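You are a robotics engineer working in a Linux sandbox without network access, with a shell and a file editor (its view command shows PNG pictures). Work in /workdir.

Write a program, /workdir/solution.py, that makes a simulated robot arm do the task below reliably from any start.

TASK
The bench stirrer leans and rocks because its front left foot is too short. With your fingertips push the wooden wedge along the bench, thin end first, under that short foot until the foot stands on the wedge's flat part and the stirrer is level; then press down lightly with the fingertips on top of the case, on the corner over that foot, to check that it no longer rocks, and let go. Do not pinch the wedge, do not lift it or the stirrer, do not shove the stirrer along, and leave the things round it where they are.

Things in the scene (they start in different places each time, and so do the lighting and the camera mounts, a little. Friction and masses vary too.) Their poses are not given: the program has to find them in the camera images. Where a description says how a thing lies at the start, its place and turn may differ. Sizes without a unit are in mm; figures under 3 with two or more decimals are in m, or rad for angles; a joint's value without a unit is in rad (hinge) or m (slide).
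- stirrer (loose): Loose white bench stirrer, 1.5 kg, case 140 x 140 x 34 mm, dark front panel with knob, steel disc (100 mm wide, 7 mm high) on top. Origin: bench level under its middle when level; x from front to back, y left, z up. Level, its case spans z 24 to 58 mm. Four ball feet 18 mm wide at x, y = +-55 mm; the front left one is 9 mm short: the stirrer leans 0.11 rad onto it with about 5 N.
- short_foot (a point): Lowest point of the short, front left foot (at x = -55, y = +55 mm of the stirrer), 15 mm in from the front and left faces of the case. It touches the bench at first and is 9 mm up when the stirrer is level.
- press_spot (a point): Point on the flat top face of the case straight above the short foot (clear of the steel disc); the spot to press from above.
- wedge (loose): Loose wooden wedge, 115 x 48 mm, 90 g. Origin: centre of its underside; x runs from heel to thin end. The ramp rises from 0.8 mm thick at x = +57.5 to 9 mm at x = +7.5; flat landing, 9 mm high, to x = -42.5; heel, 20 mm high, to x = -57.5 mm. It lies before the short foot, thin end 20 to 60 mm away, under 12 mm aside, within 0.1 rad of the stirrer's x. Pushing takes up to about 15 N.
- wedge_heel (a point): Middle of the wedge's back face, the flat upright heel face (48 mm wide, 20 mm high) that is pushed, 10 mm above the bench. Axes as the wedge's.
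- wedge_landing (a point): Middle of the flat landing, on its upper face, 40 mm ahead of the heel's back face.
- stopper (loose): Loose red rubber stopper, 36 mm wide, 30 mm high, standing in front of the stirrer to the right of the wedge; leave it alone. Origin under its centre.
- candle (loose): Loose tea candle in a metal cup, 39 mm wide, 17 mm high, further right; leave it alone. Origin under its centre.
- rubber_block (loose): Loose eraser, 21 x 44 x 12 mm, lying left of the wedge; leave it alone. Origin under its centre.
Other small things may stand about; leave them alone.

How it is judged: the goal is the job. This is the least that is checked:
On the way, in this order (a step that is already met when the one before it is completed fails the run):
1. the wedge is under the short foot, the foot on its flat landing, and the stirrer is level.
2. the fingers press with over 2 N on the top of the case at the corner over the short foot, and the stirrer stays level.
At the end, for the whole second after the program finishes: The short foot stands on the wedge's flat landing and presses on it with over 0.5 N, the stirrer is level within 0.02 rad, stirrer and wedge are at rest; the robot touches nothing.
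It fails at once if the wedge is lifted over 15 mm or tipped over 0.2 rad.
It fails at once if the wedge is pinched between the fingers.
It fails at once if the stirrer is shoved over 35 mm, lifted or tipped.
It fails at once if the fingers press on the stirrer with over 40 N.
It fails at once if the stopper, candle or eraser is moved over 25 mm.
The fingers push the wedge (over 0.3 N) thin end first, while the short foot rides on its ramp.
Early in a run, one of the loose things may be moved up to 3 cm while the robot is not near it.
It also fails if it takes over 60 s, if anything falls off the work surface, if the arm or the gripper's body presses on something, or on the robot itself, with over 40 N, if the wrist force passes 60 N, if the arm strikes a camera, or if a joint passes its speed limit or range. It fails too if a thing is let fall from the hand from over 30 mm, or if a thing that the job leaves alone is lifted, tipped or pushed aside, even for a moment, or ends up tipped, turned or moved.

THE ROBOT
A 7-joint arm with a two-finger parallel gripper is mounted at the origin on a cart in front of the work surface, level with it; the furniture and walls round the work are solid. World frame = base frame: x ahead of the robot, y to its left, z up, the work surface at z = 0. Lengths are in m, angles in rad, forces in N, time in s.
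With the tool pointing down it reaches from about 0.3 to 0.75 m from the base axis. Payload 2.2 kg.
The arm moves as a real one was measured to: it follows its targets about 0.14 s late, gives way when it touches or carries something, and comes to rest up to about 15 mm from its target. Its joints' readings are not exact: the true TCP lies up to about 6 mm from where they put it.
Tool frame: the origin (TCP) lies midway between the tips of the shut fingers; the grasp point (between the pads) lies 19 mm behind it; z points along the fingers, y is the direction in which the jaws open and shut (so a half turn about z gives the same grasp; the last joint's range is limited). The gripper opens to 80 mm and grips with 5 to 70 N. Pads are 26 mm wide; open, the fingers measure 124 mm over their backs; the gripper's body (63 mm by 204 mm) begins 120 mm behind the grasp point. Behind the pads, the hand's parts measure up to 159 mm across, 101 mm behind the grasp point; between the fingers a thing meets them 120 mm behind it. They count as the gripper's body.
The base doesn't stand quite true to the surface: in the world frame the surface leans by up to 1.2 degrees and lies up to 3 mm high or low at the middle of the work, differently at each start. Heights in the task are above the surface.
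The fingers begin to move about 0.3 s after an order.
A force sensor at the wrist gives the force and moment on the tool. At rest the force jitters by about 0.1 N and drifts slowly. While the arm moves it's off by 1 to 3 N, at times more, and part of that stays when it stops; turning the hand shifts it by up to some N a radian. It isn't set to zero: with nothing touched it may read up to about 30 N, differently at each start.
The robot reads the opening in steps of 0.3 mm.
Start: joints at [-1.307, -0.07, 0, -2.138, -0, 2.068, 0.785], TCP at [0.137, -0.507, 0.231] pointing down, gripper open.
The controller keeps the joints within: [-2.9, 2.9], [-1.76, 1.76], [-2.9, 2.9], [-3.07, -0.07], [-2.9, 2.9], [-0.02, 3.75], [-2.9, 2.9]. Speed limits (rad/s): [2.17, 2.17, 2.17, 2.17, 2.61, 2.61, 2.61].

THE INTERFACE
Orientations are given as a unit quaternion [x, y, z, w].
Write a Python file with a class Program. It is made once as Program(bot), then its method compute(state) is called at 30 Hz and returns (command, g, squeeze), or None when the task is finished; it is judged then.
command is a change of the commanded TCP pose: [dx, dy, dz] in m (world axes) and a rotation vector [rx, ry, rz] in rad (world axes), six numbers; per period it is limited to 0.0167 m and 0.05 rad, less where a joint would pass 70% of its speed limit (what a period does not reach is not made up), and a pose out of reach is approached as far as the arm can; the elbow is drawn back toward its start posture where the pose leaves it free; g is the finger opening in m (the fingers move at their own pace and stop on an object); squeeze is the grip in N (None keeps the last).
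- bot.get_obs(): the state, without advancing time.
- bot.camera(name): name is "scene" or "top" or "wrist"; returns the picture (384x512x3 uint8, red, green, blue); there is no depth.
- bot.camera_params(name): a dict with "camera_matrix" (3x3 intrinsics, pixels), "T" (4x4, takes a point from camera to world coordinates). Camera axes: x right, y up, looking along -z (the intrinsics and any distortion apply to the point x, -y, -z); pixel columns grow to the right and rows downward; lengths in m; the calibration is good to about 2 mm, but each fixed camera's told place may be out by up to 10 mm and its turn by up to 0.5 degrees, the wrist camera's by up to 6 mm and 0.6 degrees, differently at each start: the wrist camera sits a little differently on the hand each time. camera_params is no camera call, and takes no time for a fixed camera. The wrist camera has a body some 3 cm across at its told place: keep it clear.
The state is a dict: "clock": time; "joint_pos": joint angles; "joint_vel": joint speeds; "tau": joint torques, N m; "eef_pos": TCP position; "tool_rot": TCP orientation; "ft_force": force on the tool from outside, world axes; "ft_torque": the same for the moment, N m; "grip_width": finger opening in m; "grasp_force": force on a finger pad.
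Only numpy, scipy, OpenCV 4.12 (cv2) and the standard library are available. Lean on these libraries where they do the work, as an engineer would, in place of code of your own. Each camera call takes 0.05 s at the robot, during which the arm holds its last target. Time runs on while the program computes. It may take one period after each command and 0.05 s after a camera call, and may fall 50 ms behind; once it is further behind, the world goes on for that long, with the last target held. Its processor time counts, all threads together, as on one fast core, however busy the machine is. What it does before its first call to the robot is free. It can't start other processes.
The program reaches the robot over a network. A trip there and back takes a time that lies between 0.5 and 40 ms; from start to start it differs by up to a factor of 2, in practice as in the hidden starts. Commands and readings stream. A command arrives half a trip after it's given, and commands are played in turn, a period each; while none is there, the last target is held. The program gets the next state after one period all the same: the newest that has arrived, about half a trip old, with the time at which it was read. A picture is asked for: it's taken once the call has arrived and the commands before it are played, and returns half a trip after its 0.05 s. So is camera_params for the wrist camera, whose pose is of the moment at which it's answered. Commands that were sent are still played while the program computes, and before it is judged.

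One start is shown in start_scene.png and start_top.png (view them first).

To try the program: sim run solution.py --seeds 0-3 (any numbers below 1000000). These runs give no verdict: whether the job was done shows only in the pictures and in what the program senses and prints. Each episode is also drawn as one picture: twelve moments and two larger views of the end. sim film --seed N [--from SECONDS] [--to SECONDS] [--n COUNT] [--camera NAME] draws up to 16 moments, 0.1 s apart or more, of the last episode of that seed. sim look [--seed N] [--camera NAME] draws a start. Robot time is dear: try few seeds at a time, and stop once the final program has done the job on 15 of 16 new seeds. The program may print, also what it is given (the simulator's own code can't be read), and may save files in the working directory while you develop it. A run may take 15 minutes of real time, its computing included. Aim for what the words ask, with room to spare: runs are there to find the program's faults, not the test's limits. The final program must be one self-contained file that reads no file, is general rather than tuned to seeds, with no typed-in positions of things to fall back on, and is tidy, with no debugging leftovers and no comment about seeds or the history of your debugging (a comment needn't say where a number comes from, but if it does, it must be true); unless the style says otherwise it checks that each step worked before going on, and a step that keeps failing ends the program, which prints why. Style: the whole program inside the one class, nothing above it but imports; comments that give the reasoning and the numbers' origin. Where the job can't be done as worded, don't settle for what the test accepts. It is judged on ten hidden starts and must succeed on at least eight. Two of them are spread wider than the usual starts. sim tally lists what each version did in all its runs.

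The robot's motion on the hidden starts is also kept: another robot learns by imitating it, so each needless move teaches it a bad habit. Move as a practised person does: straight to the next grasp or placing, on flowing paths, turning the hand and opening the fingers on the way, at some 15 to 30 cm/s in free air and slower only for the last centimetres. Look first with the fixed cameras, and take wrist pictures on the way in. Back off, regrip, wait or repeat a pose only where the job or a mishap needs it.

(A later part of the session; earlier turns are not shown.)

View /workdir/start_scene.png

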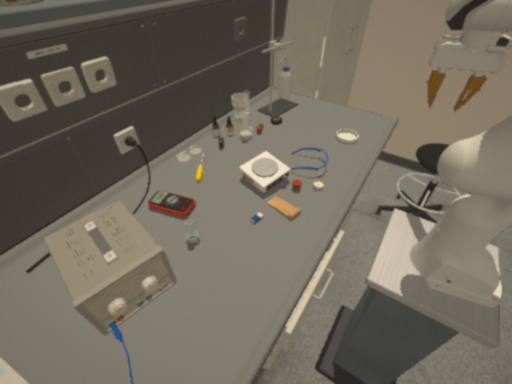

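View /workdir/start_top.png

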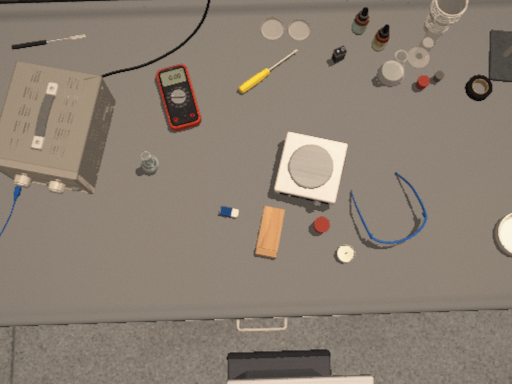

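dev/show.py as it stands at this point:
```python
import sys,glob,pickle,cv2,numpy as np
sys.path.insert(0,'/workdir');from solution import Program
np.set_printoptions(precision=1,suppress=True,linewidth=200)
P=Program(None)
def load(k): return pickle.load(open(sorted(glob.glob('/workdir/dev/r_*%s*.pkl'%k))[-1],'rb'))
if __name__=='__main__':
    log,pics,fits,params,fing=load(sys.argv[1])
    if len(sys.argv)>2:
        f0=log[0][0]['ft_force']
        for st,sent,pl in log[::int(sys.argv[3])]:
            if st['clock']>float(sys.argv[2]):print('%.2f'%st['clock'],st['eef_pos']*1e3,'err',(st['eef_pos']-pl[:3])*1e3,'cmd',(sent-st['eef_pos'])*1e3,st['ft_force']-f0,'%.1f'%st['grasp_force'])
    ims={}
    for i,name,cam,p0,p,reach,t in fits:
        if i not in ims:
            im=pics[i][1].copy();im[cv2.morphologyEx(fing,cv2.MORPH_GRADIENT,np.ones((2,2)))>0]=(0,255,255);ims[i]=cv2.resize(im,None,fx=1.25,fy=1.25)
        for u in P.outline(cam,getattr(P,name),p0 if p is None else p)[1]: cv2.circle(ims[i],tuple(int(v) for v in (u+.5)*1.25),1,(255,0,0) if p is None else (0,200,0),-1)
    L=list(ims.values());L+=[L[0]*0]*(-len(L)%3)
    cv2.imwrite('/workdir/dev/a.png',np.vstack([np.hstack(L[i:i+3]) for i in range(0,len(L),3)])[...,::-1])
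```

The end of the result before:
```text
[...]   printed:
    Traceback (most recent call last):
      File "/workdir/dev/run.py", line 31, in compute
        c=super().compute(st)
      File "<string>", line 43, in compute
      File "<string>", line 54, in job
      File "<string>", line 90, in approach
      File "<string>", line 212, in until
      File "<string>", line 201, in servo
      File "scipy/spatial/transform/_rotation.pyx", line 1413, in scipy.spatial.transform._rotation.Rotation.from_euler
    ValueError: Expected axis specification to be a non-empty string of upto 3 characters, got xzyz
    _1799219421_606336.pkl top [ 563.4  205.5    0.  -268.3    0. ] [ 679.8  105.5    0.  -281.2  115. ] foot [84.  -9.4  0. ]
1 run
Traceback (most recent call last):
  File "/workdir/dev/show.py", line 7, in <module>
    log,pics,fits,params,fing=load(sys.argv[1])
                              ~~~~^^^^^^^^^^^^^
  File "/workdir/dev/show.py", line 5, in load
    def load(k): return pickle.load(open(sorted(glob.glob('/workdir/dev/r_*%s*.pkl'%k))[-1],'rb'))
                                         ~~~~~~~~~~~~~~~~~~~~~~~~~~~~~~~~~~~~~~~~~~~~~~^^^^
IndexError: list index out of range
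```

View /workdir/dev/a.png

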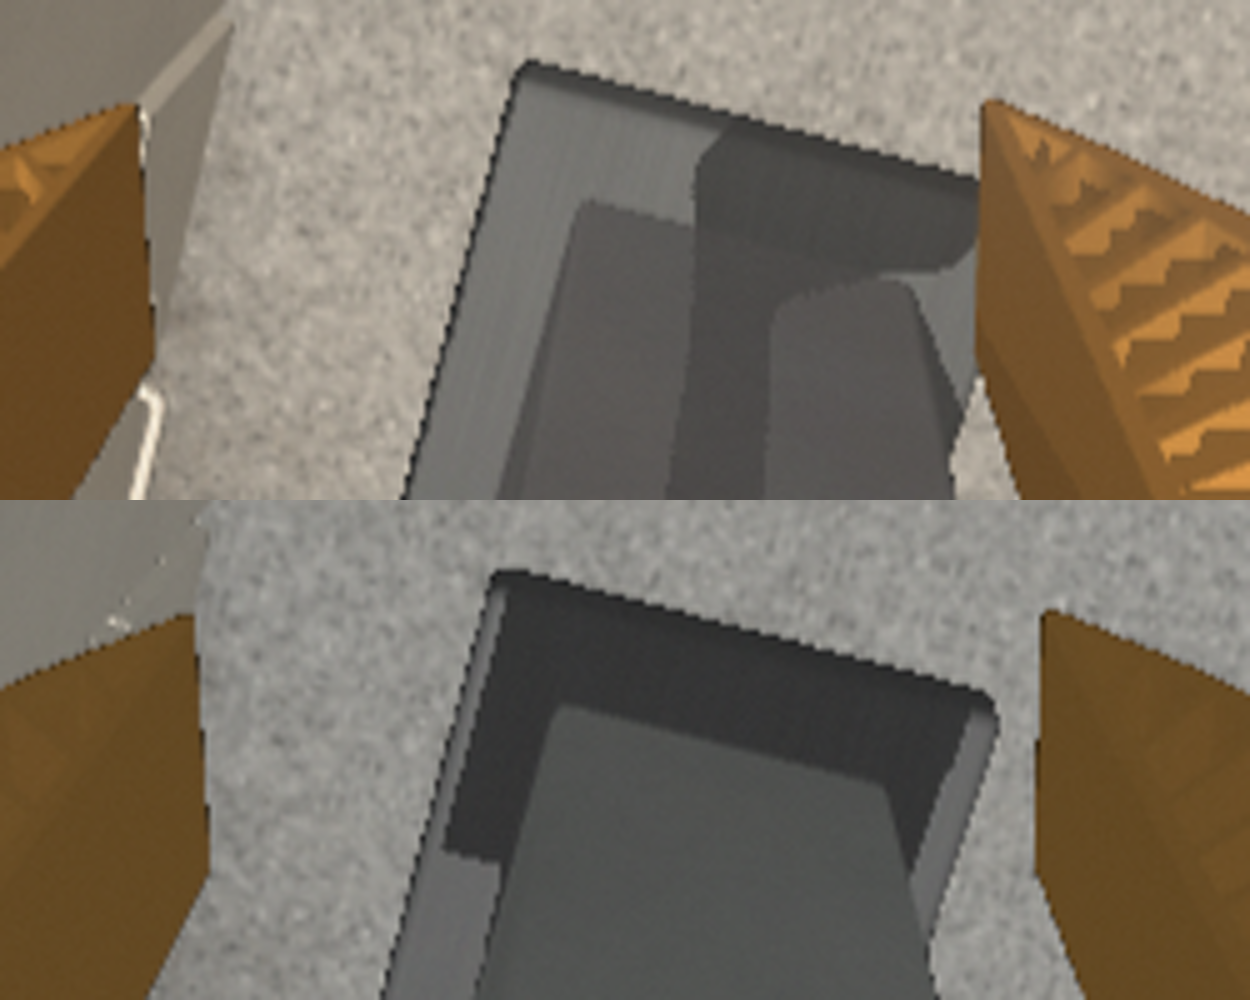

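```bash
cd /workdir; sed -i 's|Rotation.from_euler("xzyz", .*|Rotation.from_euler("xz", [np.pi - pose[4], pose[3] + np.pi / 2])|' solution.py; sim run dev/run.py --seeds 0; python3 dev/show.py "" 2 2
```

View /workdir/dev/a.png

```text
seed 0: ran (12.08 s)
  peaks (forces smoothed over 0.04 s; joint_speed as a share of its limit): {'wrist_N': 6.96, 'joint_speed': 0.29}
  printed:
    _1799219435_130448.pkl top [ 563.4  205.5    0.  -268.3    0. ] [ 679.8  105.5    0.  -281.2  115. ] foot [84.  -9.4  0. ]
    3.51 w [ 558.1  204.8    3.  -245.9] s [ 674.2  105.9   -1.4 -291.6  101.9] foot [83.9 -9.8 -3.3] tcp [-65.8 -18.3 213.1]  84/84 16ms 102/102 18ms
    4.05 w [ 560.6  201.8    3.2 -248. ] s [ 674.7  104.5    2.9 -295.6  104.6] foot [81.8 -8.3  0.5] tcp [-78.6  16.9  85.2]  70/71 12ms 55/56 13ms
    6.56 w [ 646.4  174.6    2.1 -219.4] s [ 678.9  101.5    2.4 -350.9   -5. ] foot [ 0.4 -2.6  9.7] tcp [-56.5   2.1   9.6]  36/36 12ms 25/26 14ms
    7.20 w [ 653.4  171.9    2.2 -233.7] s [ 680.   101.     2.8 -355.1   -5.5] foot [-5.5 -1.6 10.1] tcp [-62.8   2.7   8.7]  36/36 15ms 25/25 17ms
    8.11 w [ 652.7  172.1    2.4 -236.4] s [ 681.1  102.     2.2 -334.9  -12.2] foot [-5.3 -1.4  9.7] tcp [-63.5   3.9  61.9]  39/40 12ms 28/31 13ms
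    10.76 w [ 651.3  172.     3.7 -236.7] s [ 679.2   97.     1.1 -405.5   92.6] foot [-0.5 -2.4 -0.8] tcp [ -0.4  -0.1 101.6]  56/56 8ms 22/33 15ms
    shift [ 3.1 -1.2  2.7]
    touch [-0.9 -2.9  9.5] over wedge 57.5
seed 0 drawn, picture: /workdir/pics/film_5_0.png
1 run
2.02 [ 410.9 -149.4  230.5] err [-2.6  1.6 -0.7] cmd [27.9 48.2  5. ] [-0.  -0.2 -0.7] 0.0
2.09 [ 419.4 -132.6  230.9] err [-3.5  1.5 -0.4] cmd [28.6 48.   4.4] [-0.7 -0.3 -0.6] 0.0
2.16 [ 427.3 -115.8  231.7] err [-4.2  1.5  0.4] cmd [29.1 47.7  3.1] [-1.3 -0.4 -0.8] 0.0
2.23 [435.  -98.9 232.7] err [-4.6  1.5  1.5] cmd [29.1 47.4  1. ] [-1.5 -0.8  0.2] 0.0
2.29 [442.7 -81.8 233.7] err [-4.4  1.7  2.5] cmd [28.  46.8 -1.1] [-0.6 -0.2  0.3] 0.0
2.36 [450.1 -64.7 234.1] err [-3.7  2.   2.9] cmd [25.9 45.9 -2.4] [-1.4 -0.3 -0.2] 0.0
2.42 [457.2 -47.7 233.8] err [-2.7  2.1  2.5] cmd [23.4 45.2 -2.3] [-0.8 -0.5 -0.5] 0.0
2.49 [463.4 -31.2 232.9] err [-1.9  1.7  1.6] cmd [20.8 45.5 -1.2] [-1.5 -0.7 -0.7] 0.0
2.56 [468.9 -15.1 231.7] err [-1.2  1.   0.5] cmd [18.5 46.6  0.6] [-0.8 -0.8  0.2] 0.0
2.62 [473.5   0.9 230.8] err [-0.7  0.2 -0.5] cmd [16.4 47.9  2.4] [-0.6 -1.4 -0.5] 0.0
2.69 [477.5  17.2 230.2] err [-0.3 -0.4 -1. ] cmd [14.5 48.9  3.4] [-1.2 -1.1 -0.6] 0.0
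2.76 [480.7  33.9 230.3] err [ 0.  -0.5 -1. ] cmd [12.7 49.2  3.5] [ 0.2 -0.1 -1.2] 0.0
2.83 [483.4  50.9 230.8] err [ 0.2 -0.5 -0.5] cmd [11.2 49.2  2.8] [-0.9 -0.8  0. ] 0.0
2.89 [485.3  67.9 231.4] err [ 0.3 -0.3  0.2] cmd [10.1 49.   1.7] [-0.7 -1.9  0.3] 0.0
2.96 [486.7  84.8 232. ] err [ 0.1 -0.3  0.7] cmd [ 9.3 48.7  0.7] [-1.  -1.   0.3] 0.0
3.02 [487.5 101.4 232.3] err [-0.1 -0.5  1. ] cmd [ 9.  48.3  0. ] [-0.8 -2.   0.9] 0.0
3.09 [487.9 117.7 232.2] err [-0.4 -0.9  1. ] cmd [ 9.  47.6 -0.8] [-0.8 -0.   0.2] 0.0
3.16 [488.1 133.6 232. ] err [-0.6 -1.3  0.7] cmd [ 9.2 46.1 -2.6] [-1.1 -1.2 -0.7] 0.0
3.23 [488.2 149.  231.5] err [-0.8 -1.3  0.5] cmd [ 9.3 43.8 -6.3] [-0.9 -2.   0.4] 0.0
3.29 [488.3 163.8 230.6] err [-0.7 -1.   1. ] cmd [  9.3  40.4 -12.5] [-0.7 -1.1 -0.1] 0.0
3.36 [488.5 177.6 228.7] err [-0.5 -0.5  2.3] cmd [  9.1  40.9 -26.8] [-1.1 -1.6  0.2] 0.0
3.51 [489.8 203.1 216. ] err [0.7 0.2 5.9] cmd [  6.8  27.  -40.9] [-0.3  0.1 -0.5] 0.0
3.58 [489.7 211.  207.1] err [ 0.7 -0.6  8.2] cmd [  6.8  24.7 -50.2] [-1.2 -1.4  0.5] 0.0
3.64 [491.8 217.4 196.2] err [ 2.7 -1.2 10.8] cmd [  2.7  22.5 -56.5] [-1.3 -1.2  0.2] 0.0
3.71 [493.9 223.7 181.9] err [ 4.9 -0.5 11.4] cmd [ -2.   18.2 -59.3] [-0.4 -1.8  1.1] 0.0
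3.77 [494.6 229.8 164.6] err [5.6 1.4 9.5] cmd [ -4.8  12.  -58.8] [-0.1 -1.4  0.9] 0.0
3.84 [493.7 234.8 145.5] err [4.9 3.6 5.9] cmd [ -5.    5.2 -55. ] [-0.1 -0.4  0.2] 0.0
3.91 [492.  237.9 126.1] err [3.6 5.  2. ] cmd [ -4.4  -0.  -55.6] [-0.1 -0.2 -0.9] 0.0
4.05 [488.6 237.5  88.5] err [ 1.6  3.7 -3.5] cmd [ -1.3   0.  -34.3] [-0.7 -1.1 -1.3] 0.0
4.12 [487.  236.   74.5] err [ 0.9  2.5 -3.3] cmd [ -0.2   1.5 -31.1] [-0.5 -2.  -0.8] 0.0
4.18 [487.1 234.6  63.1] err [ 1.8  1.4 -1.5] cmd [ -1.6   3.  -30.4] [-0.6 -2.1 -0.6] 0.0
4.25 [487.4 233.6  53. ] err [2.8 0.7 0.2] cmd [ -3.1   3.6 -29.6] [-0.3 -1.8  0.2] 0.0
4.32 [487.3 233.3  43.3] err [3.2 0.7 1. ] cmd [ -3.7   3.  -27.2] [-0.6 -1.1 -0.2] 0.0
4.38 [486.5 233.4  33.8] err [2.6 1.3 0.3] cmd [ -2.6   1.4 -22.3] [-1.4 -0.9 -0.4] 0.0
4.45 [485.2 233.5  24.9] err [ 1.2  2.2 -1.4] cmd [ -0.2  -0.5 -15.4] [-0.4 -0.9 -0.9] 0.0
4.52 [484.  233.2  17.2] err [-0.4  2.8 -3.5] cmd [ 2.5 -1.7 -7.6] [-0.9 -1.  -1. ] 0.0
4.58 [483.2 232.4  11.4] err [-1.7  2.8 -5.4] cmd [ 4.6 -1.6 -0.6] [-0.8 -1.1 -1. ] 0.0
4.65 [483.1 230.9   8.1] err [-2.1  2.  -6.2] cmd [ 5.3 -0.1  4.3] [-0.7 -1.2 -1.1] 0.0
4.72 [484.  229.2   7.1] err [-1.4  0.5 -5.8] cmd [4.4 2.5 6.2] [-0.9 -1.5 -0.4] 0.0
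4.78 [485.1 228.1   7.1] err [-0.4 -0.5 -5.2] cmd [2.7 4.4 6.8] [-0.8 -1.6 -0.2] 0.0
4.85 [485.8 227.7   7.2] err [ 0.4 -0.8 -5. ] cmd [1.4 5.1 7.5] [-0.6 -1.6 -0.3] 0.0
4.92 [486.2 228.    7.4] err [ 0.7 -0.5 -4.9] cmd [0.6 4.7 8.3] [-0.5 -1.2 -0.1] 0.0
4.98 [486.2 228.7   7.4] err [ 0.7  0.2 -4.8] cmd [0.4 3.5 9.2] [-0.7 -1.2 -0.3] 0.0
5.05 [486.  229.5   7.4] err [ 0.6  1.  -4.8] cmd [ 0.6  2.  10.2] [-0.8 -1.2 -0.2] 0.0
5.12 [485.8 230.1   7.4] err [ 0.3  1.6 -4.9] cmd [ 1.   0.7 11.2] [-1.  -1.2 -0.2] 0.0
5.18 [485.8 230.4   7.5] err [ 0.3  1.8 -4.7] cmd [ 1.  -0.1 11.8] [-1.1 -1.5 -0.3] 0.0
5.25 [486.1 230.3   8.1] err [ 0.6  1.8 -4.2] cmd [ 0.3 -0.3 11.8] [-1.  -1.8 -0.1] 0.0
5.32 [486.7 230.    8.9] err [ 1.2  1.5 -3.3] cmd [-0.9 -0.1 11.1] [-0.6 -1.2 -0.6] 0.0
5.38 [487.4 229.6   9.8] err [ 1.9  1.1 -2.4] cmd [-1.3 -0.1 10.1] [-0.6 -1.  -0. ] 0.0
5.45 [488.  229.3  10.6] err [ 2.6  0.8 -1.7] cmd [ 0.8 -1.1  9.2] [-0.8 -1.4  0.1] 0.0
5.52 [488.5 229.   11.1] err [ 2.5  0.6 -1.2] cmd [ 6.4 -3.2  8.6] [-1.  -1.3 -0. ] 0.0
5.58 [488.9 228.2  11.2] err [ 0.4  0.8 -1. ] cmd [15.6 -5.7  8.5] [-1.3 -0.9 -0.2] 0.0
5.65 [490.5 226.5  11.6] err [-3.5  1.1 -0.6] cmd [26.  -7.6  8. ] [-2.  -0.7 -0.4] 0.0
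5.72 [494.8 223.8  13.3] err [-6.9  1.2  1.1] cmd [34.1 -8.5  5.1] [-1.4 -1.3 -0.5] 0.0
5.78 [502.4 220.4  16.5] err [-8.1  1.   4.3] cmd [37.6 -8.3 -1. ] [-1.3 -1.7  0.2] 0.0
5.85 [512.  216.4  19.7] err [-7.2  0.2  7.5] cmd [37.5 -7.  -7.9] [-1.1 -1.4 -0. ] 0.0
5.92 [522.8 212.5  21.8] err [-5.3 -0.5  9.6] cmd [ 34.9  -5.5 -12. ] [-0.5 -1.9  0.7] 0.0
5.98 [531.6 209.5  21.3] err [-5.1 -0.4  9.1] cmd [ 34.7  -5.4 -13. ] [-5.4  0.1  5. ] 3.2
6.05 [538.8 208.6  19.7] err [-6.4  1.8  7.5] cmd [ 36.7  -8.8 -12.7] [-5.7  0.1  4.5] 3.1
6.12 [545.7 207.8  18. ] err [-7.5  4.   5.7] cmd [ 38.4 -12.6 -10.9] [-6.1  0.5  4.3] 3.1
6.18 [553.  206.3  16.3] err [-7.6  5.2  4.1] cmd [ 38.3 -15.   -9. ] [-6.2  0.5  4.6] 3.1
6.25 [561.  203.7  15. ] err [-6.3  5.   2.8] cmd [ 35.5 -14.9  -7.4] [-6.3  0.6  4.2] 3.1
6.32 [569.3 200.1  14.3] err [-3.9  3.5  2.1] cmd [ 30.2 -12.5  -6.7] [-5.8  0.1  4.5] 3.0
6.38 [577.3 196.2  14. ] err [-1.1  1.5  1.7] cmd [23.7 -8.8 -6.5] [-4.1 -0.3  3.1] 2.2
6.45 [584.8 192.2  13.4] err [ 2.3 -1.   1.2] cmd [15.8 -3.  -4.8] [-1.8 -0.5  1.3] 1.0
6.59 [592.4 188.8  11.2] err [ 3.8 -2.1 -1. ] cmd [ 8.4  0.2 -1.7] [-4.5 -0.3  3.2] 2.6
6.66 [592.9 188.9  10.8] err [ 2.7 -1.4 -1.5] cmd [ 8.5 -0.2 -0.7] [-4.7  0.3  3.5] 2.6
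6.72 [593.  189.   10.8] err [ 1.7 -1.  -1.4] cmd [ 8.8 -0.3 -0.5] [-4.2  0.2  2.6] 2.2
6.79 [592.9 189.   10.9] err [ 1.1 -0.8 -1.4] cmd [ 9.  -0.4 -0.3] [-4.1 -0.2  2. ] 1.9
6.86 [592.9 189.1  10.9] err [ 1.  -0.7 -1.3] cmd [ 9.  -0.3 -0.1] [-4.  -0.1  1.2] 1.7
6.92 [592.9 189.1  10.9] err [ 0.9 -0.7 -1.3] cmd [ 8.8 -0.2  0.1] [-3.9  0.3  1.1] 1.6
6.99 [592.9 189.1  10.9] err [ 0.9 -0.7 -1.3] cmd [ 8.6 -0.1  0.4] [-3.7  0.3  1.2] 1.7
7.06 [592.8 189.1  10.9] err [ 0.9 -0.7 -1.3] cmd [8.5 0.  0.6] [-3.9  0.1  1.2] 1.7
7.20 [592.9 189.1  10.9] err [ 0.9 -0.6 -1.3] cmd [8.3 0.  0.9] [-4.1 -0.1  1.6] 1.8
7.27 [592.9 189.1  10.9] err [ 0.9 -0.6 -1.3] cmd [7.8 0.2 1.2] [-4.3 -0.2  1.8] 1.8
7.33 [592.8 189.2  10.9] err [ 0.9 -0.6 -1.3] cmd [5.6 0.8 1.5] [-4.2 -0.3  1.8] 1.9
7.40 [592.8 189.2  10.8] err [ 0.9 -0.6 -1.4] cmd [1.9 1.7 1.8] [-3.8 -0.6  2.3] 1.8
7.47 [592.7 189.2  10.8] err [ 2.1 -0.8 -1.4] cmd [-2.7  2.8  2.5] [-3.2 -1.1  1.8] 1.5
7.53 [592.7 189.4  10.8] err [ 5.  -1.4 -1.5] cmd [-7.4  3.7  4.9] [-2.2 -1.2  1. ] 0.9
7.60 [592.5 189.9  10.7] err [ 8.6 -1.8 -1.6] cmd [-11.2   4.    9.9] [-0.7 -1.3 -0.2] 0.1
7.67 [592.  190.9  10.6] err [10.8 -1.4 -2.9] cmd [-12.3   3.   18.9] [-0.6 -1.2 -0.5] 0.0
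7.73 [591.1 192.7  10.8] err [10.8  0.2 -6.1] cmd [-13.    0.1  31.8] [-0.7 -0.8 -1. ] 0.0
7.80 [590.5 194.9  13.1] err [ 10.2   2.4 -10.2] cmd [-13.8  -4.   43.3] [-0.6 -0.7 -1.4] 0.0
7.87 [590.  196.   18.9] err [  9.7   3.4 -13.4] cmd [-13.4  -7.   49.4] [-0.7 -0.7 -1.5] 0.0
7.93 [589.9 195.5  28.7] err [  9.6   3.  -14.3] cmd [-10.6  -8.1  49.3] [-0.9  0.2 -1. ] 0.0
8.00 [590.4 193.9  41.6] err [  9.3   1.6 -12.1] cmd [  7.4 -11.1  44.6] [-1.4 -1.3 -0.6] 0.0
8.14 [592.5 189.7  70.3] err [1.3 0.6 0.5] cmd [ 20.2 -10.6  11.8] [-1.4 -1.2  1.2] 0.0
8.21 [594.7 187.3  79.5] err [-6.   1.1  6.4] cmd [ 35.2 -12.4  -2.5] [-2.9 -0.6  1.7] 0.0
8.28 [600.2 184.1  84.7] err [-12.    1.5  10.6] cmd [ 42.  -12.6 -10.4] [-1.7 -0.5  0.9] 0.0
8.34 [608.7 179.6  86.9] err [-15.3   0.7  12.7] cmd [ 41.2  -9.7 -14.2] [-2.  -1.3  1.5] 0.0
8.41 [619.5 174.5  86.4] err [-14.7  -1.2  12.2] cmd [ 35.2  -4.1 -15.3] [-1.  -1.5  0.8] 0.0
8.47 [630.5 169.8  83.7] err [-11.1  -3.6   9.5] cmd [ 26.6   2.6 -14.3] [-0.7 -2.   0.7] 0.0
8.54 [640.  166.7  79.4] err [-6.  -5.3  5.2] cmd [ 17.2   7.9 -10.1] [ 0.1 -1.8 -0. ] 0.0
8.61 [647.  165.9  74.5] err [-0.6 -5.6  0.3] cmd [ 6.8 10.  -3.6] [ 0.1 -2.6 -0.8] 0.0
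8.68 [651.3 167.1  70. ] err [ 3.5 -4.3 -3.7] cmd [-0.9  8.9  2.6] [ 0.3 -1.5 -0.9] 0.0
8.74 [652.8 168.5  66.9] err [ 5.1 -3.  -5.5] cmd [-4.6  7.2  6.3] [ 0.3 -1.1 -0.7] 0.0
8.81 [652.5 169.5  65.7] err [ 4.8 -1.9 -5. ] cmd [-5.   5.9  6.5] [-0.6 -1.3 -1. ] 0.0
8.88 [652.2 170.7  65.8] err [ 4.4 -0.8 -3.2] cmd [-5.3  4.1  4.3] [-0.7 -1.2 -0.3] 0.0
8.94 [651.9 171.7  65.8] err [ 4.2  0.2 -1.6] cmd [-5.7  2.4  1.9] [-0.8 -1.3  0. ] 0.0
9.01 [651.7 172.3  65.8] err [4.  0.9 0.1] cmd [-6.2  1.2 -0.9] [-0.8 -1.3  0.2] 0.0
9.07 [651.5 172.5  65.6] err [3.8 1.  1.6] cmd [-6.7  0.7 -3.8] [-0.8 -1.5  0.2] 0.0
9.14 [650.9 172.3  65. ] err [3.1 0.8 2.7] cmd [-6.2  0.9 -6. ] [-0.4 -1.2  0.3] 0.0
9.21 [649.5 171.8  63.7] err [1.8 0.3 3. ] cmd [-4.3  1.6 -7.2] [-0.9 -1.6 -0.1] 0.0
9.28 [647.9 171.2  61.9] err [ 0.2 -0.3  2.9] cmd [-1.7  2.7 -7.6] [-0.8 -1.1  0.6] 0.0
9.34 [648.  171.2  61.1] err [ 0.4 -0.4  8.7] cmd [-1.8  2.6 -7.4] [-2.  -1.2  4.9] 2.6
9.41 [648.  171.2  61.1] err [ 0.4 -0.4  9.2] cmd [-1.8  2.6 -7.9] [-1.9 -1.4  4.6] 2.4
9.47 [648.  171.2  61.1] err [ 0.4 -0.4  9.7] cmd [-1.8  2.6 -8.4] [-1.8 -1.5  4.5] 2.4
9.54 [648.  171.2  61.1] err [ 0.4 -0.4 10.3] cmd [-1.8  2.6 -9. ] [-1.9 -1.5  4.3] 2.3
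9.61 [648.  171.2  61.1] err [ 0.4 -0.4 10.8] cmd [-1.8  2.6 -9.5] [-1.9 -1.6  4.5] 2.3
9.68 [648.  171.2  61.1] err [ 0.4 -0.4 11.4] cmd [ -1.8   2.6 -10. ] [-2.1 -1.8  4.6] 2.3
9.74 [648.  171.2  61. ] err [ 0.4 -0.4 11.7] cmd [ -1.8   2.6 -10.4] [-2.5 -1.7  5. ] 2.5
9.81 [648.  171.3  61. ] err [ 0.4 -0.4 11.9] cmd [ -1.8   2.6 -10.6] [-2.4 -1.9  5.2] 2.7
9.88 [648.  171.3  61. ] err [ 0.4 -0.4 12.1] cmd [ -1.8   2.6 -10.8] [-2.4 -1.7  5.4] 2.7
9.94 [648.  171.3  61. ] err [ 0.4 -0.4 12.1] cmd [ -1.8   2.6 -10.7] [-2.4 -1.8  5.6] 2.8
10.01 [648.  171.3  61. ] err [ 0.4 -0.4 12.1] cmd [-1.8  2.6 -9.6] [-2.6 -1.9  5.7] 2.9
10.07 [648.  171.3  61. ] err [ 0.4 -0.4 12.1] cmd [-1.8  2.6 -5.8] [-2.7 -1.9  5.9] 2.8
10.14 [648.  171.3  61. ] err [ 0.4 -0.4 11.6] cmd [-1.8  2.6  1.1] [-2.5 -1.7  5.7] 2.8
10.21 [648.  171.3  61. ] err [ 0.4 -0.4  9. ] cmd [-1.8  2.5 10.8] [-2.2 -1.8  5.5] 2.8
10.28 [648.1 171.4  61.4] err [ 0.5 -0.3  3.8] cmd [-1.9  2.5 21.6] [-1.6 -2.1  2.2] 1.2
10.34 [648.6 171.6  62.6] err [ 0.9 -0.  -3.7] cmd [-2.3  2.2 31.1] [-0.8 -1.5 -0.9] 0.0
10.41 [649.1 171.8  65.7] err [  1.5   0.2 -11.5] cmd [-2.9  2.  36.5] [-1.2 -1.  -1.2] 0.0
10.47 [649.8 171.8  71.7] err [  2.1   0.1 -16.7] cmd [-3.5  2.1 35.8] [-0.4 -1.1 -1. ] 0.0
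10.54 [650.6 171.8  80.2] err [  3.    0.1 -17.7] cmd [-4.4  2.1 29.6] [ 0.  -1.5 -0.2] 0.0
10.61 [651.3 171.8  89.4] err [  3.7   0.2 -15. ] cmd [-8.   1.9 27.2] [-0.2 -1.8  0.1] 0.0
10.76 [650.9 172.  105.3] err [ 3.3  0.4 -3.6] cmd [-7.9  1.6 10.8] [-1.3 -1.7  0.9] 0.0
```

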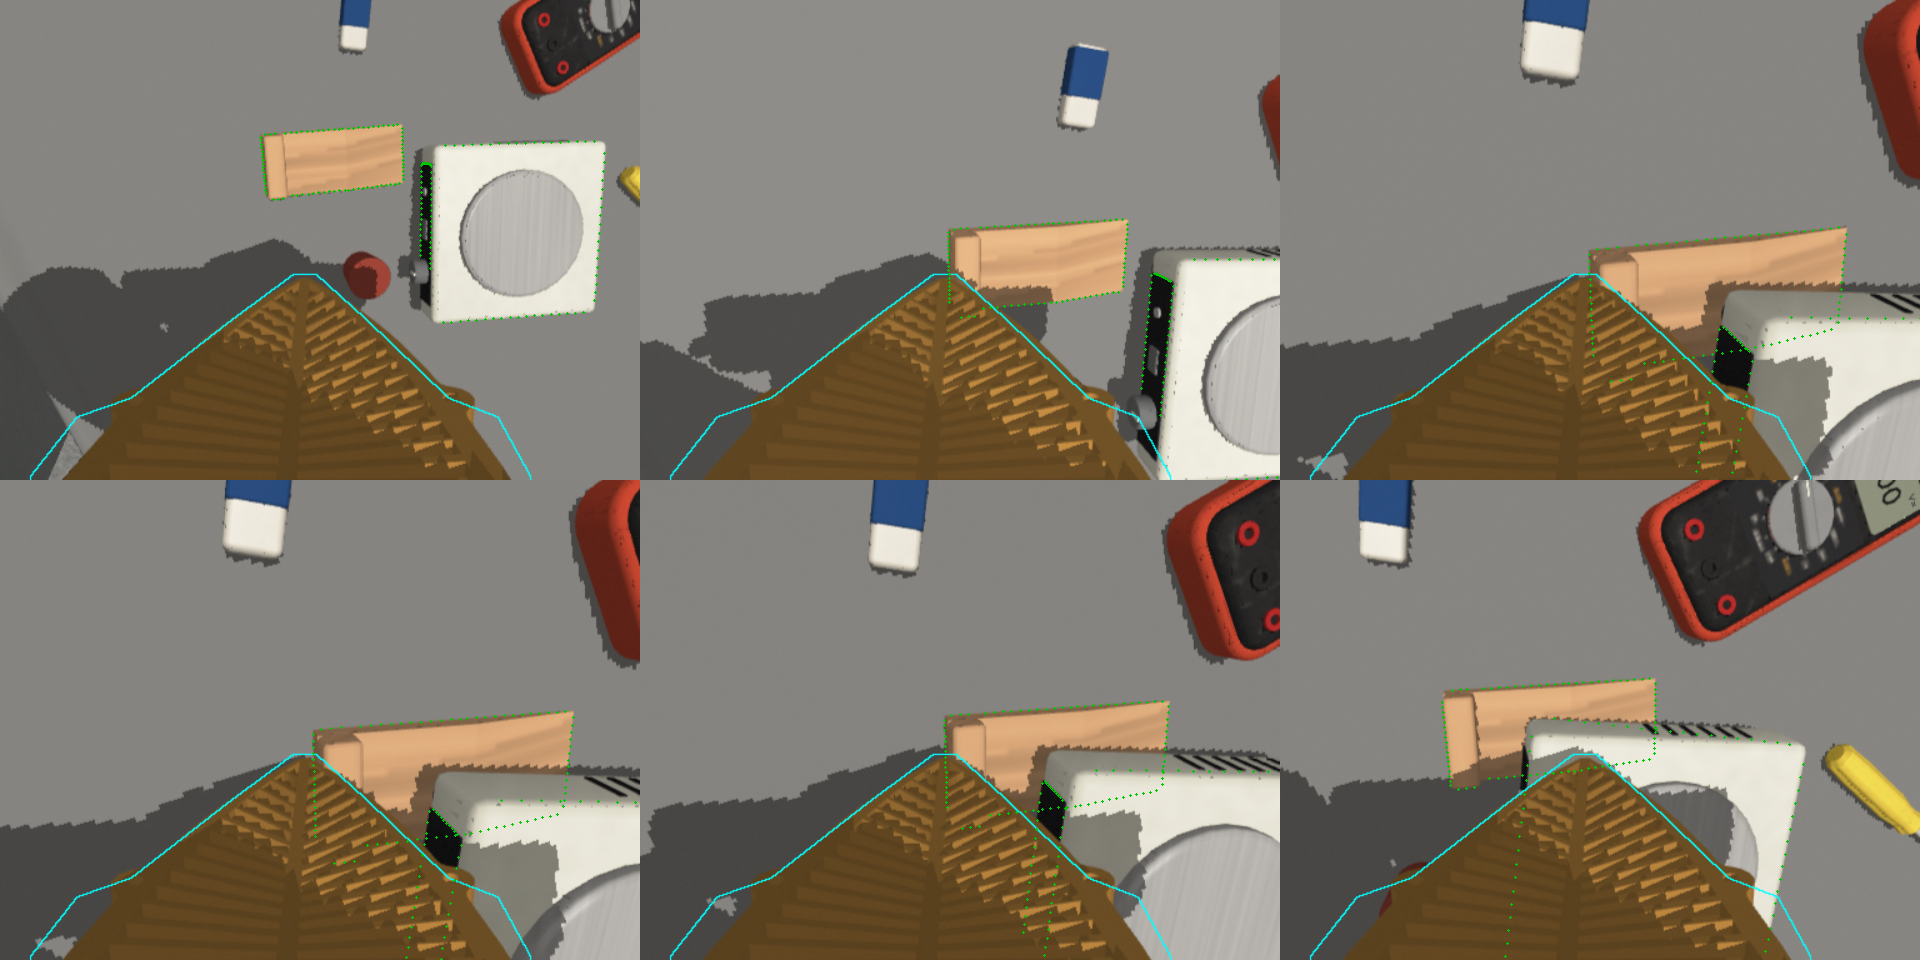

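```bash
cd /workdir; cat > dev/ident.py <<'E'
import sys,glob,pickle,numpy as np
from scipy.spatial.transform import Rotation as R
from scipy.signal import savgol_filter
np.set_printoptions(precision=4,suppress=True,linewidth=200)
DH=[(0,.333,0),(0,0,-1),(0,.316,1),(.0825,0,1),(-.0825,.384,-1),(0,0,1),(.088,0,1)]
def frames(q):
    T=np.eye(4);F=[]
    for (a,d,al),t in zip(DH,q):
        ca,sa=np.cos(al*np.pi/2),np.sin(al*np.pi/2);c,s=np.cos(t),np.sin(t)
        T=T@np.array([[c,-s,0,a],[s*ca,c*ca,-sa,-d*sa],[s*sa,c*sa,ca,d*ca],[0,0,0,1]]);F.append(T)
    return F
def jac(q,p):
    F=frames(q);return np.array([np.r_[np.cross(T[:3,2],p-T[:3,3]),T[:3,2]] for T in F]).T
mass=[4.97,.647,3.229,3.588,1.226,1.667,.736+1.0]
com=[(.004,.002,-.048),(-.003,-.029,.003),(.028,.039,-.067),(-.053,.104,.027),(-.012,.041,-.038),(.06,-.014,-.011),(.005,0,.12)]
ine=[(.7,.7,.009),(.008,.028,.026),(.037,.036,.011),(.026,.02,.028),(.036,.029,.009),(.002,.004,.005),(.02,.02,.008)]
def Mq(q):
    F=frames(q);M=np.eye(7)*.1
    for i,T in enumerate(F):
        J=jac(q,T[:3,:3]@com[i]+T[:3,3]);J[:,i+1:]=0
        M=M+mass[i]*J[:3].T@J[:3]+J[3:].T@T[:3,:3]@np.diag(ine[i])@T[:3,:3].T@J[3:]
    return M
def runs():
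    log,_=pickle.load(open(sorted(glob.glob('dev/e_*.pkl'))[0],'rb'))
    yield [(s,p,R.from_quat(q)) for s,p,q,_ in log]
    for f in sorted(glob.glob('dev/r_*.pkl')):
        log=pickle.load(open(f,'rb'))[0];t=np.array([l[0]['clock'] for l in log]);pl=np.array([l[2] for l in log])
        yield [(s,p,R.from_euler('xz',[np.pi-np.interp(s['clock']+.16,t,pl[:,4]),np.interp(s['clock']+.16,t,pl[:,3])+np.pi/2])) for s,p,_ in log]
def data(delay):
    out=[]
    for L in runs():
        t=np.array([l[0]['clock'] for l in L]);q=np.array([l[0]['joint_pos'] for l in L]);v=np.array([l[0]['joint_vel'] for l in L])
        qd=[]
        T=frames(q[0])[-1];off=np.linalg.inv(T)@np.r_[L[0][0]['eef_pos'],1];Ro=R.from_matrix(T[:3,:3]).inv()*R.from_quat(L[0][0]['tool_rot'])
        for (s,p,r),x in zip(L,q):
            for _ in range(3):
                T=frames(x)[-1];e=(T@off)[:3]
                x=x+np.linalg.pinv(jac(x,e))@np.r_[p-e,(r*(R.from_matrix(T[:3,:3])*Ro).inv()).as_rotvec()]
            qd.append(x)
        qd=np.array(qd);a=np.gradient(v,t,axis=0)
        tt=np.c_[t,np.minimum(t+.0333,np.r_[t[1:],1e3]-1e-4)].ravel();qq=np.c_[np.r_[qd[:1],qd[:-1]],qd].reshape(-1,7)
        d=np.array([np.interp(t-delay,tt,qq[:,j]) for j in range(7)]).T-q
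        f=np.array([l[0]['ft_force'] for l in L]);g=np.array([l[0]['grasp_force'] for l in L])
        for i in range(len(t)):
            if g[i]<.05: out.append((q[i],v[i],a[i],d[i],jac(q[i],L[i][0]['eef_pos']),Mq(q[i])@a[i]))
    return [np.array(x) for x in zip(*out)]
if __name__=='__main__':
  for delay in (0,.02,.04):
    q,v,a,d,J,Ma=data(delay);print('delay',delay)
    for j in range(7):
        m=abs(v[:,j])>.015
        X=np.c_[v[:,j],np.sign(v[:,j]),Ma[:,j],np.ones(len(v))][m]
        c=np.linalg.lstsq(X,d[m,j],rcond=None)[0];print(j+1,m.sum(),c,'rms',np.std(X@c-d[m,j]).round(4),np.std(d[m,j]).round(4))
    # controller with joint and Cartesian gains
    Kx=np.diag([400,400,400,15,15,15.]);Kq=np.array([40,30,50,25,35,25,10.]);Dx=np.diag([37,37,37,2,2,2.]);Dq=np.array([4,6,5,5,3,2,1.])
    for k in (400,750):
        Kx[:3,:3]=np.eye(3)*k
        tau=Kq*d+np.einsum('nai,ab,nbj,nj->ni',J,Kx,J,d)-Dq*v-np.einsum('nai,ab,nbj,nj->ni',J,Dx,J,v)
        for j in (0,1,3,5):
            m=abs(v[:,j])>.015
            X=np.c_[v[:,j],np.sign(v[:,j]),Ma[:,j],np.ones(len(v))][m]
            c=np.linalg.lstsq(X,tau[m,j],rcond=None)[0];print('  k',k,j+1,c,'rms',np.std(X@c-tau[m,j]).round(3),np.std(tau[m,j]).round(3))
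E
python3 dev/ident.py
```

```text
delay 0
1 440 [ 0.1262  0.0059  0.0111 -0.0136] rms 0.0094 0.0264
2 326 [ 0.1839  0.0142  0.0142 -0.0115] rms 0.0114 0.056
3 457 [ 0.0808  0.0102 -0.0027  0.0185] rms 0.0082 0.0224
4 206 [ 0.2291  0.011  -0.0011  0.0032] rms 0.0195 0.0555
5 169 [ 0.1714  0.0134 -0.0113 -0.0044] rms 0.0091 0.0451
6 343 [ 0.1425  0.015  -0.0498 -0.0037] rms 0.0098 0.0347
7 274 [0.1783 0.0246 0.0567 0.0032] rms 0.0096 0.0586
  k 400 1 [11.9094 -0.0785  1.8162 -0.6815] rms 1.072 2.724
  k 400 2 [ 1.5225  1.574   1.2824 -1.0294] rms 0.989 2.741
  k 400 4 [3.7778 1.5753 1.7334 0.5324] rms 0.929 2.564
  k 400 6 [ 0.085   0.5736 -1.1536  0.1983] rms 0.596 0.767
  k 750 1 [31.96   -0.0391  3.3268 -1.7525] rms 2.611 6.783
  k 750 2 [ 7.2451  2.8345  1.872  -1.483 ] rms 3.025 5.683
  k 750 4 [9.5294 3.6339 3.4742 0.9098] rms 2.433 5.984
  k 750 6 [-2.8877  0.7942 -4.7833  0.5641] rms 1.608 1.68
delay 0.02
1 440 [ 0.1069  0.0067  0.0108 -0.0146] rms 0.009 0.0232
2 326 [ 0.1724  0.0135  0.0125 -0.0116] rms 0.0102 0.052
3 457 [ 0.0627  0.0099 -0.0036  0.0184] rms 0.0081 0.0197
4 206 [ 0.2154  0.0101 -0.0026  0.003 ] rms 0.0172 0.0517
5 169 [ 0.1512  0.0134 -0.026  -0.0042] rms 0.0089 0.0412
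6 343 [ 0.1253  0.0148 -0.044  -0.0037] rms 0.0085 0.0315
7 274 [0.1599 0.0243 0.0342 0.0031] rms 0.0093 0.0539
  k 400 1 [ 7.436   0.1127  1.5026 -0.6383] rms 0.774 1.885
  k 400 2 [ 0.5713  1.4445  1.1394 -1.0251] rms 0.745 2.329
  k 400 4 [2.9534 1.3509 1.4054 0.4982] rms 0.677 2.098
  k 400 6 [ 0.1092  0.5385 -0.8619  0.1474] rms 0.497 0.676
  k 750 1 [24.8734  0.2533  2.787  -1.6406] rms 2.086 5.362
  k 750 2 [ 5.7582  2.6106  1.6485 -1.476 ] rms 2.593 4.953
  k 750 4 [8.2516 3.244  2.893  0.8598] rms 1.938 5.166
  k 750 6 [-2.4725  0.7379 -4.3309  0.4734] rms 1.427 1.497
delay 0.04
1 440 [ 0.0877  0.0074  0.0104 -0.0155] rms 0.0089 0.0201
2 326 [ 0.1608  0.0128  0.0108 -0.0116] rms 0.0093 0.0481
3 457 [ 0.0443  0.0096 -0.0045  0.0184] rms 0.0082 0.0172
4 206 [ 0.201   0.0091 -0.004   0.0027] rms 0.0153 0.048
5 169 [ 0.1315  0.0133 -0.0399 -0.004 ] rms 0.0091 0.0375
6 343 [ 0.1083  0.0145 -0.0378 -0.0038] rms 0.0076 0.0285
7 274 [0.1411 0.0241 0.0133 0.0031] rms 0.0093 0.0493
  k 400 1 [ 2.962   0.2867  1.1746 -0.5754] rms 0.539 1.141
  k 400 2 [-0.3677  1.3161  0.9952 -1.0216] rms 0.55 1.946
  k 400 4 [2.0851 1.1238 1.0819 0.463 ] rms 0.516 1.658
  k 400 6 [ 0.128   0.5035 -0.5614  0.0974] rms 0.405 0.593
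  k 750 1 [17.7863  0.5155  2.226  -1.4951] rms 1.613 3.962
  k 750 2 [ 4.2986  2.3889  1.423  -1.4715] rms 2.2 4.249
  k 750 4 [6.9054 2.8492 2.3178 0.8083] rms 1.502 4.367
  k 750 6 [-2.0734  0.6823 -3.8757  0.3844] rms 1.25 1.318
```

```bash
cd /workdir; cat > dev/ident2.py <<'E'
import sys;sys.path.insert(0,'dev')
from ident import *
from scipy.optimize import least_squares
D=[]
for L in runs():
    t=np.array([l[0]['clock'] for l in L]);q=np.array([l[0]['joint_pos'] for l in L])
    T=frames(q[0])[-1];off=np.linalg.inv(T)@np.r_[L[0][0]['eef_pos'],1];Ro=R.from_matrix(T[:3,:3]).inv()*R.from_quat(L[0][0]['tool_rot']);qd=[]
    for (s,p,r),x in zip(L,q):
        for _ in range(3):
            T=frames(x)[-1];e=(T@off)[:3]
            x=x+np.linalg.pinv(jac(x,e))@np.r_[p-e,(r*(R.from_matrix(T[:3,:3])*Ro).inv()).as_rotvec()]
        qd.append(x)
    qd=np.array(qd);J=np.array([jac(l[0]['joint_pos'],l[0]['eef_pos']) for l in L]);M=np.array([Mq(x) for x in q])
    Jf=np.array([jac(x,(frames(x)[-1]@[0,0,.107,1])[:3]) for x in q])
    f=np.array([l[0]['ft_force'] for l in L]);g=np.array([l[0]['grasp_force'] for l in L]);f=f-np.median(f[g<.05][-60:],0);f[g<.1]=0
    D.append((t,q,qd,J,Jf,M,f))
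print(off)
Kq=np.array([40,30,50,25,35,25,10.]);Dq=np.array([4,6,5,5,3,2,1.])
def sim(P,fl):
    out=[];dt=.008;n=len(P)
    for t,q,qd,J,Jf,M,f in D:
        tt=np.c_[t,np.minimum(t+.0333,np.r_[t[1:],1e3]-1e-4)].ravel();qq=np.c_[np.r_[qd[:1],qd[:-1]],qd].reshape(-1,7)
        ts=np.arange(0,t[-1],dt);QD=np.array([[np.interp(ts-p[0]/100,tt,qq[:,j]) for j in range(7)] for p in P]).transpose(2,0,1)
        x=np.tile(q[0],(n,1));v=x*0;X=[];last=-1
        for k,s in enumerate(ts):
            i=min(np.searchsorted(t,s),len(t)-1)
            if i!=last:
                last=i;j=(Jf if fl else J)[i];A=j[:3].T@j[:3];B=j[3:].T@j[3:];c=lambda k:P[:,k,None,None]
                K=c(1)*np.diag(Kq)+c(2)*400*A+c(3)*15*B;C=c(4)*np.diag(Dq)+c(5)*37*A+c(6)*2*B;Mm=M[i]+c(21)*.1*np.eye(7);te=J[i,:3].T@f[i]
            fr=abs(P[:,7:14])/np.sqrt(v*v+.004**2)
            rhs=np.einsum('nij,nj->ni',Mm,v)+dt*(np.einsum('nij,nj->ni',K,QD[k]-x)+te+P[:,14:21])
            v=np.linalg.solve(Mm+dt*C+dt*fr[:,:,None]*np.eye(7),rhs[...,None])[...,0];x=x+dt*v;X.append(x)
        X=np.array(X)[np.minimum((t/dt).astype(int),len(ts)-1)]
        out.append((np.einsum('tai,tni->nta',J,X-q[:,None])*[1e3,1e3,1e3,200,200,200]).reshape(n,-1))
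    return np.hstack(out)
p0=np.r_[4,1,1,1,1,1,1,.5,1.3,.8,1.1,.5,.5,.3,np.zeros(7),0]
for fl in (0,1):
    fun=lambda p:np.r_[sim(p[None],fl)[0],3*(p-p0)]
    def jf(p):
        r=sim(np.vstack([p,p+.02*np.eye(len(p))]),fl);return np.vstack([((r[1:]-r[0])/.02).T,3*np.eye(len(p))])
    s=least_squares(fun,p0,jf,max_nfev=12,loss='soft_l1');print(fl,s.x.round(2),s.fun[:-22].reshape(-1,6).std(0))
E
OMP_NUM_THREADS=1 python3 dev/ident2.py
```

```text
[-0.     -0.      0.3123  1.    ]
0 [ 3.82  1.32  0.81  1.66  1.22  0.99  1.74  0.68  1.35  0.74  1.23  1.52  0.53  0.7  -0.58  1.26 -0.16 -0.59 -0.21 -0.26 -0.03  0.01] [1.5284 1.3971 1.0582 0.4597 0.7406 0.5857]
1 [ 3.75  1.08  0.98  1.46  1.08  1.09  1.56  1.34  1.6   1.02  1.04  1.14  0.47  0.58  0.04  1.29 -0.32 -0.3  -0.21 -0.04 -0.04 -0.28] [0.7963 1.0943 1.0017 0.2962 0.3457 0.5807]
```

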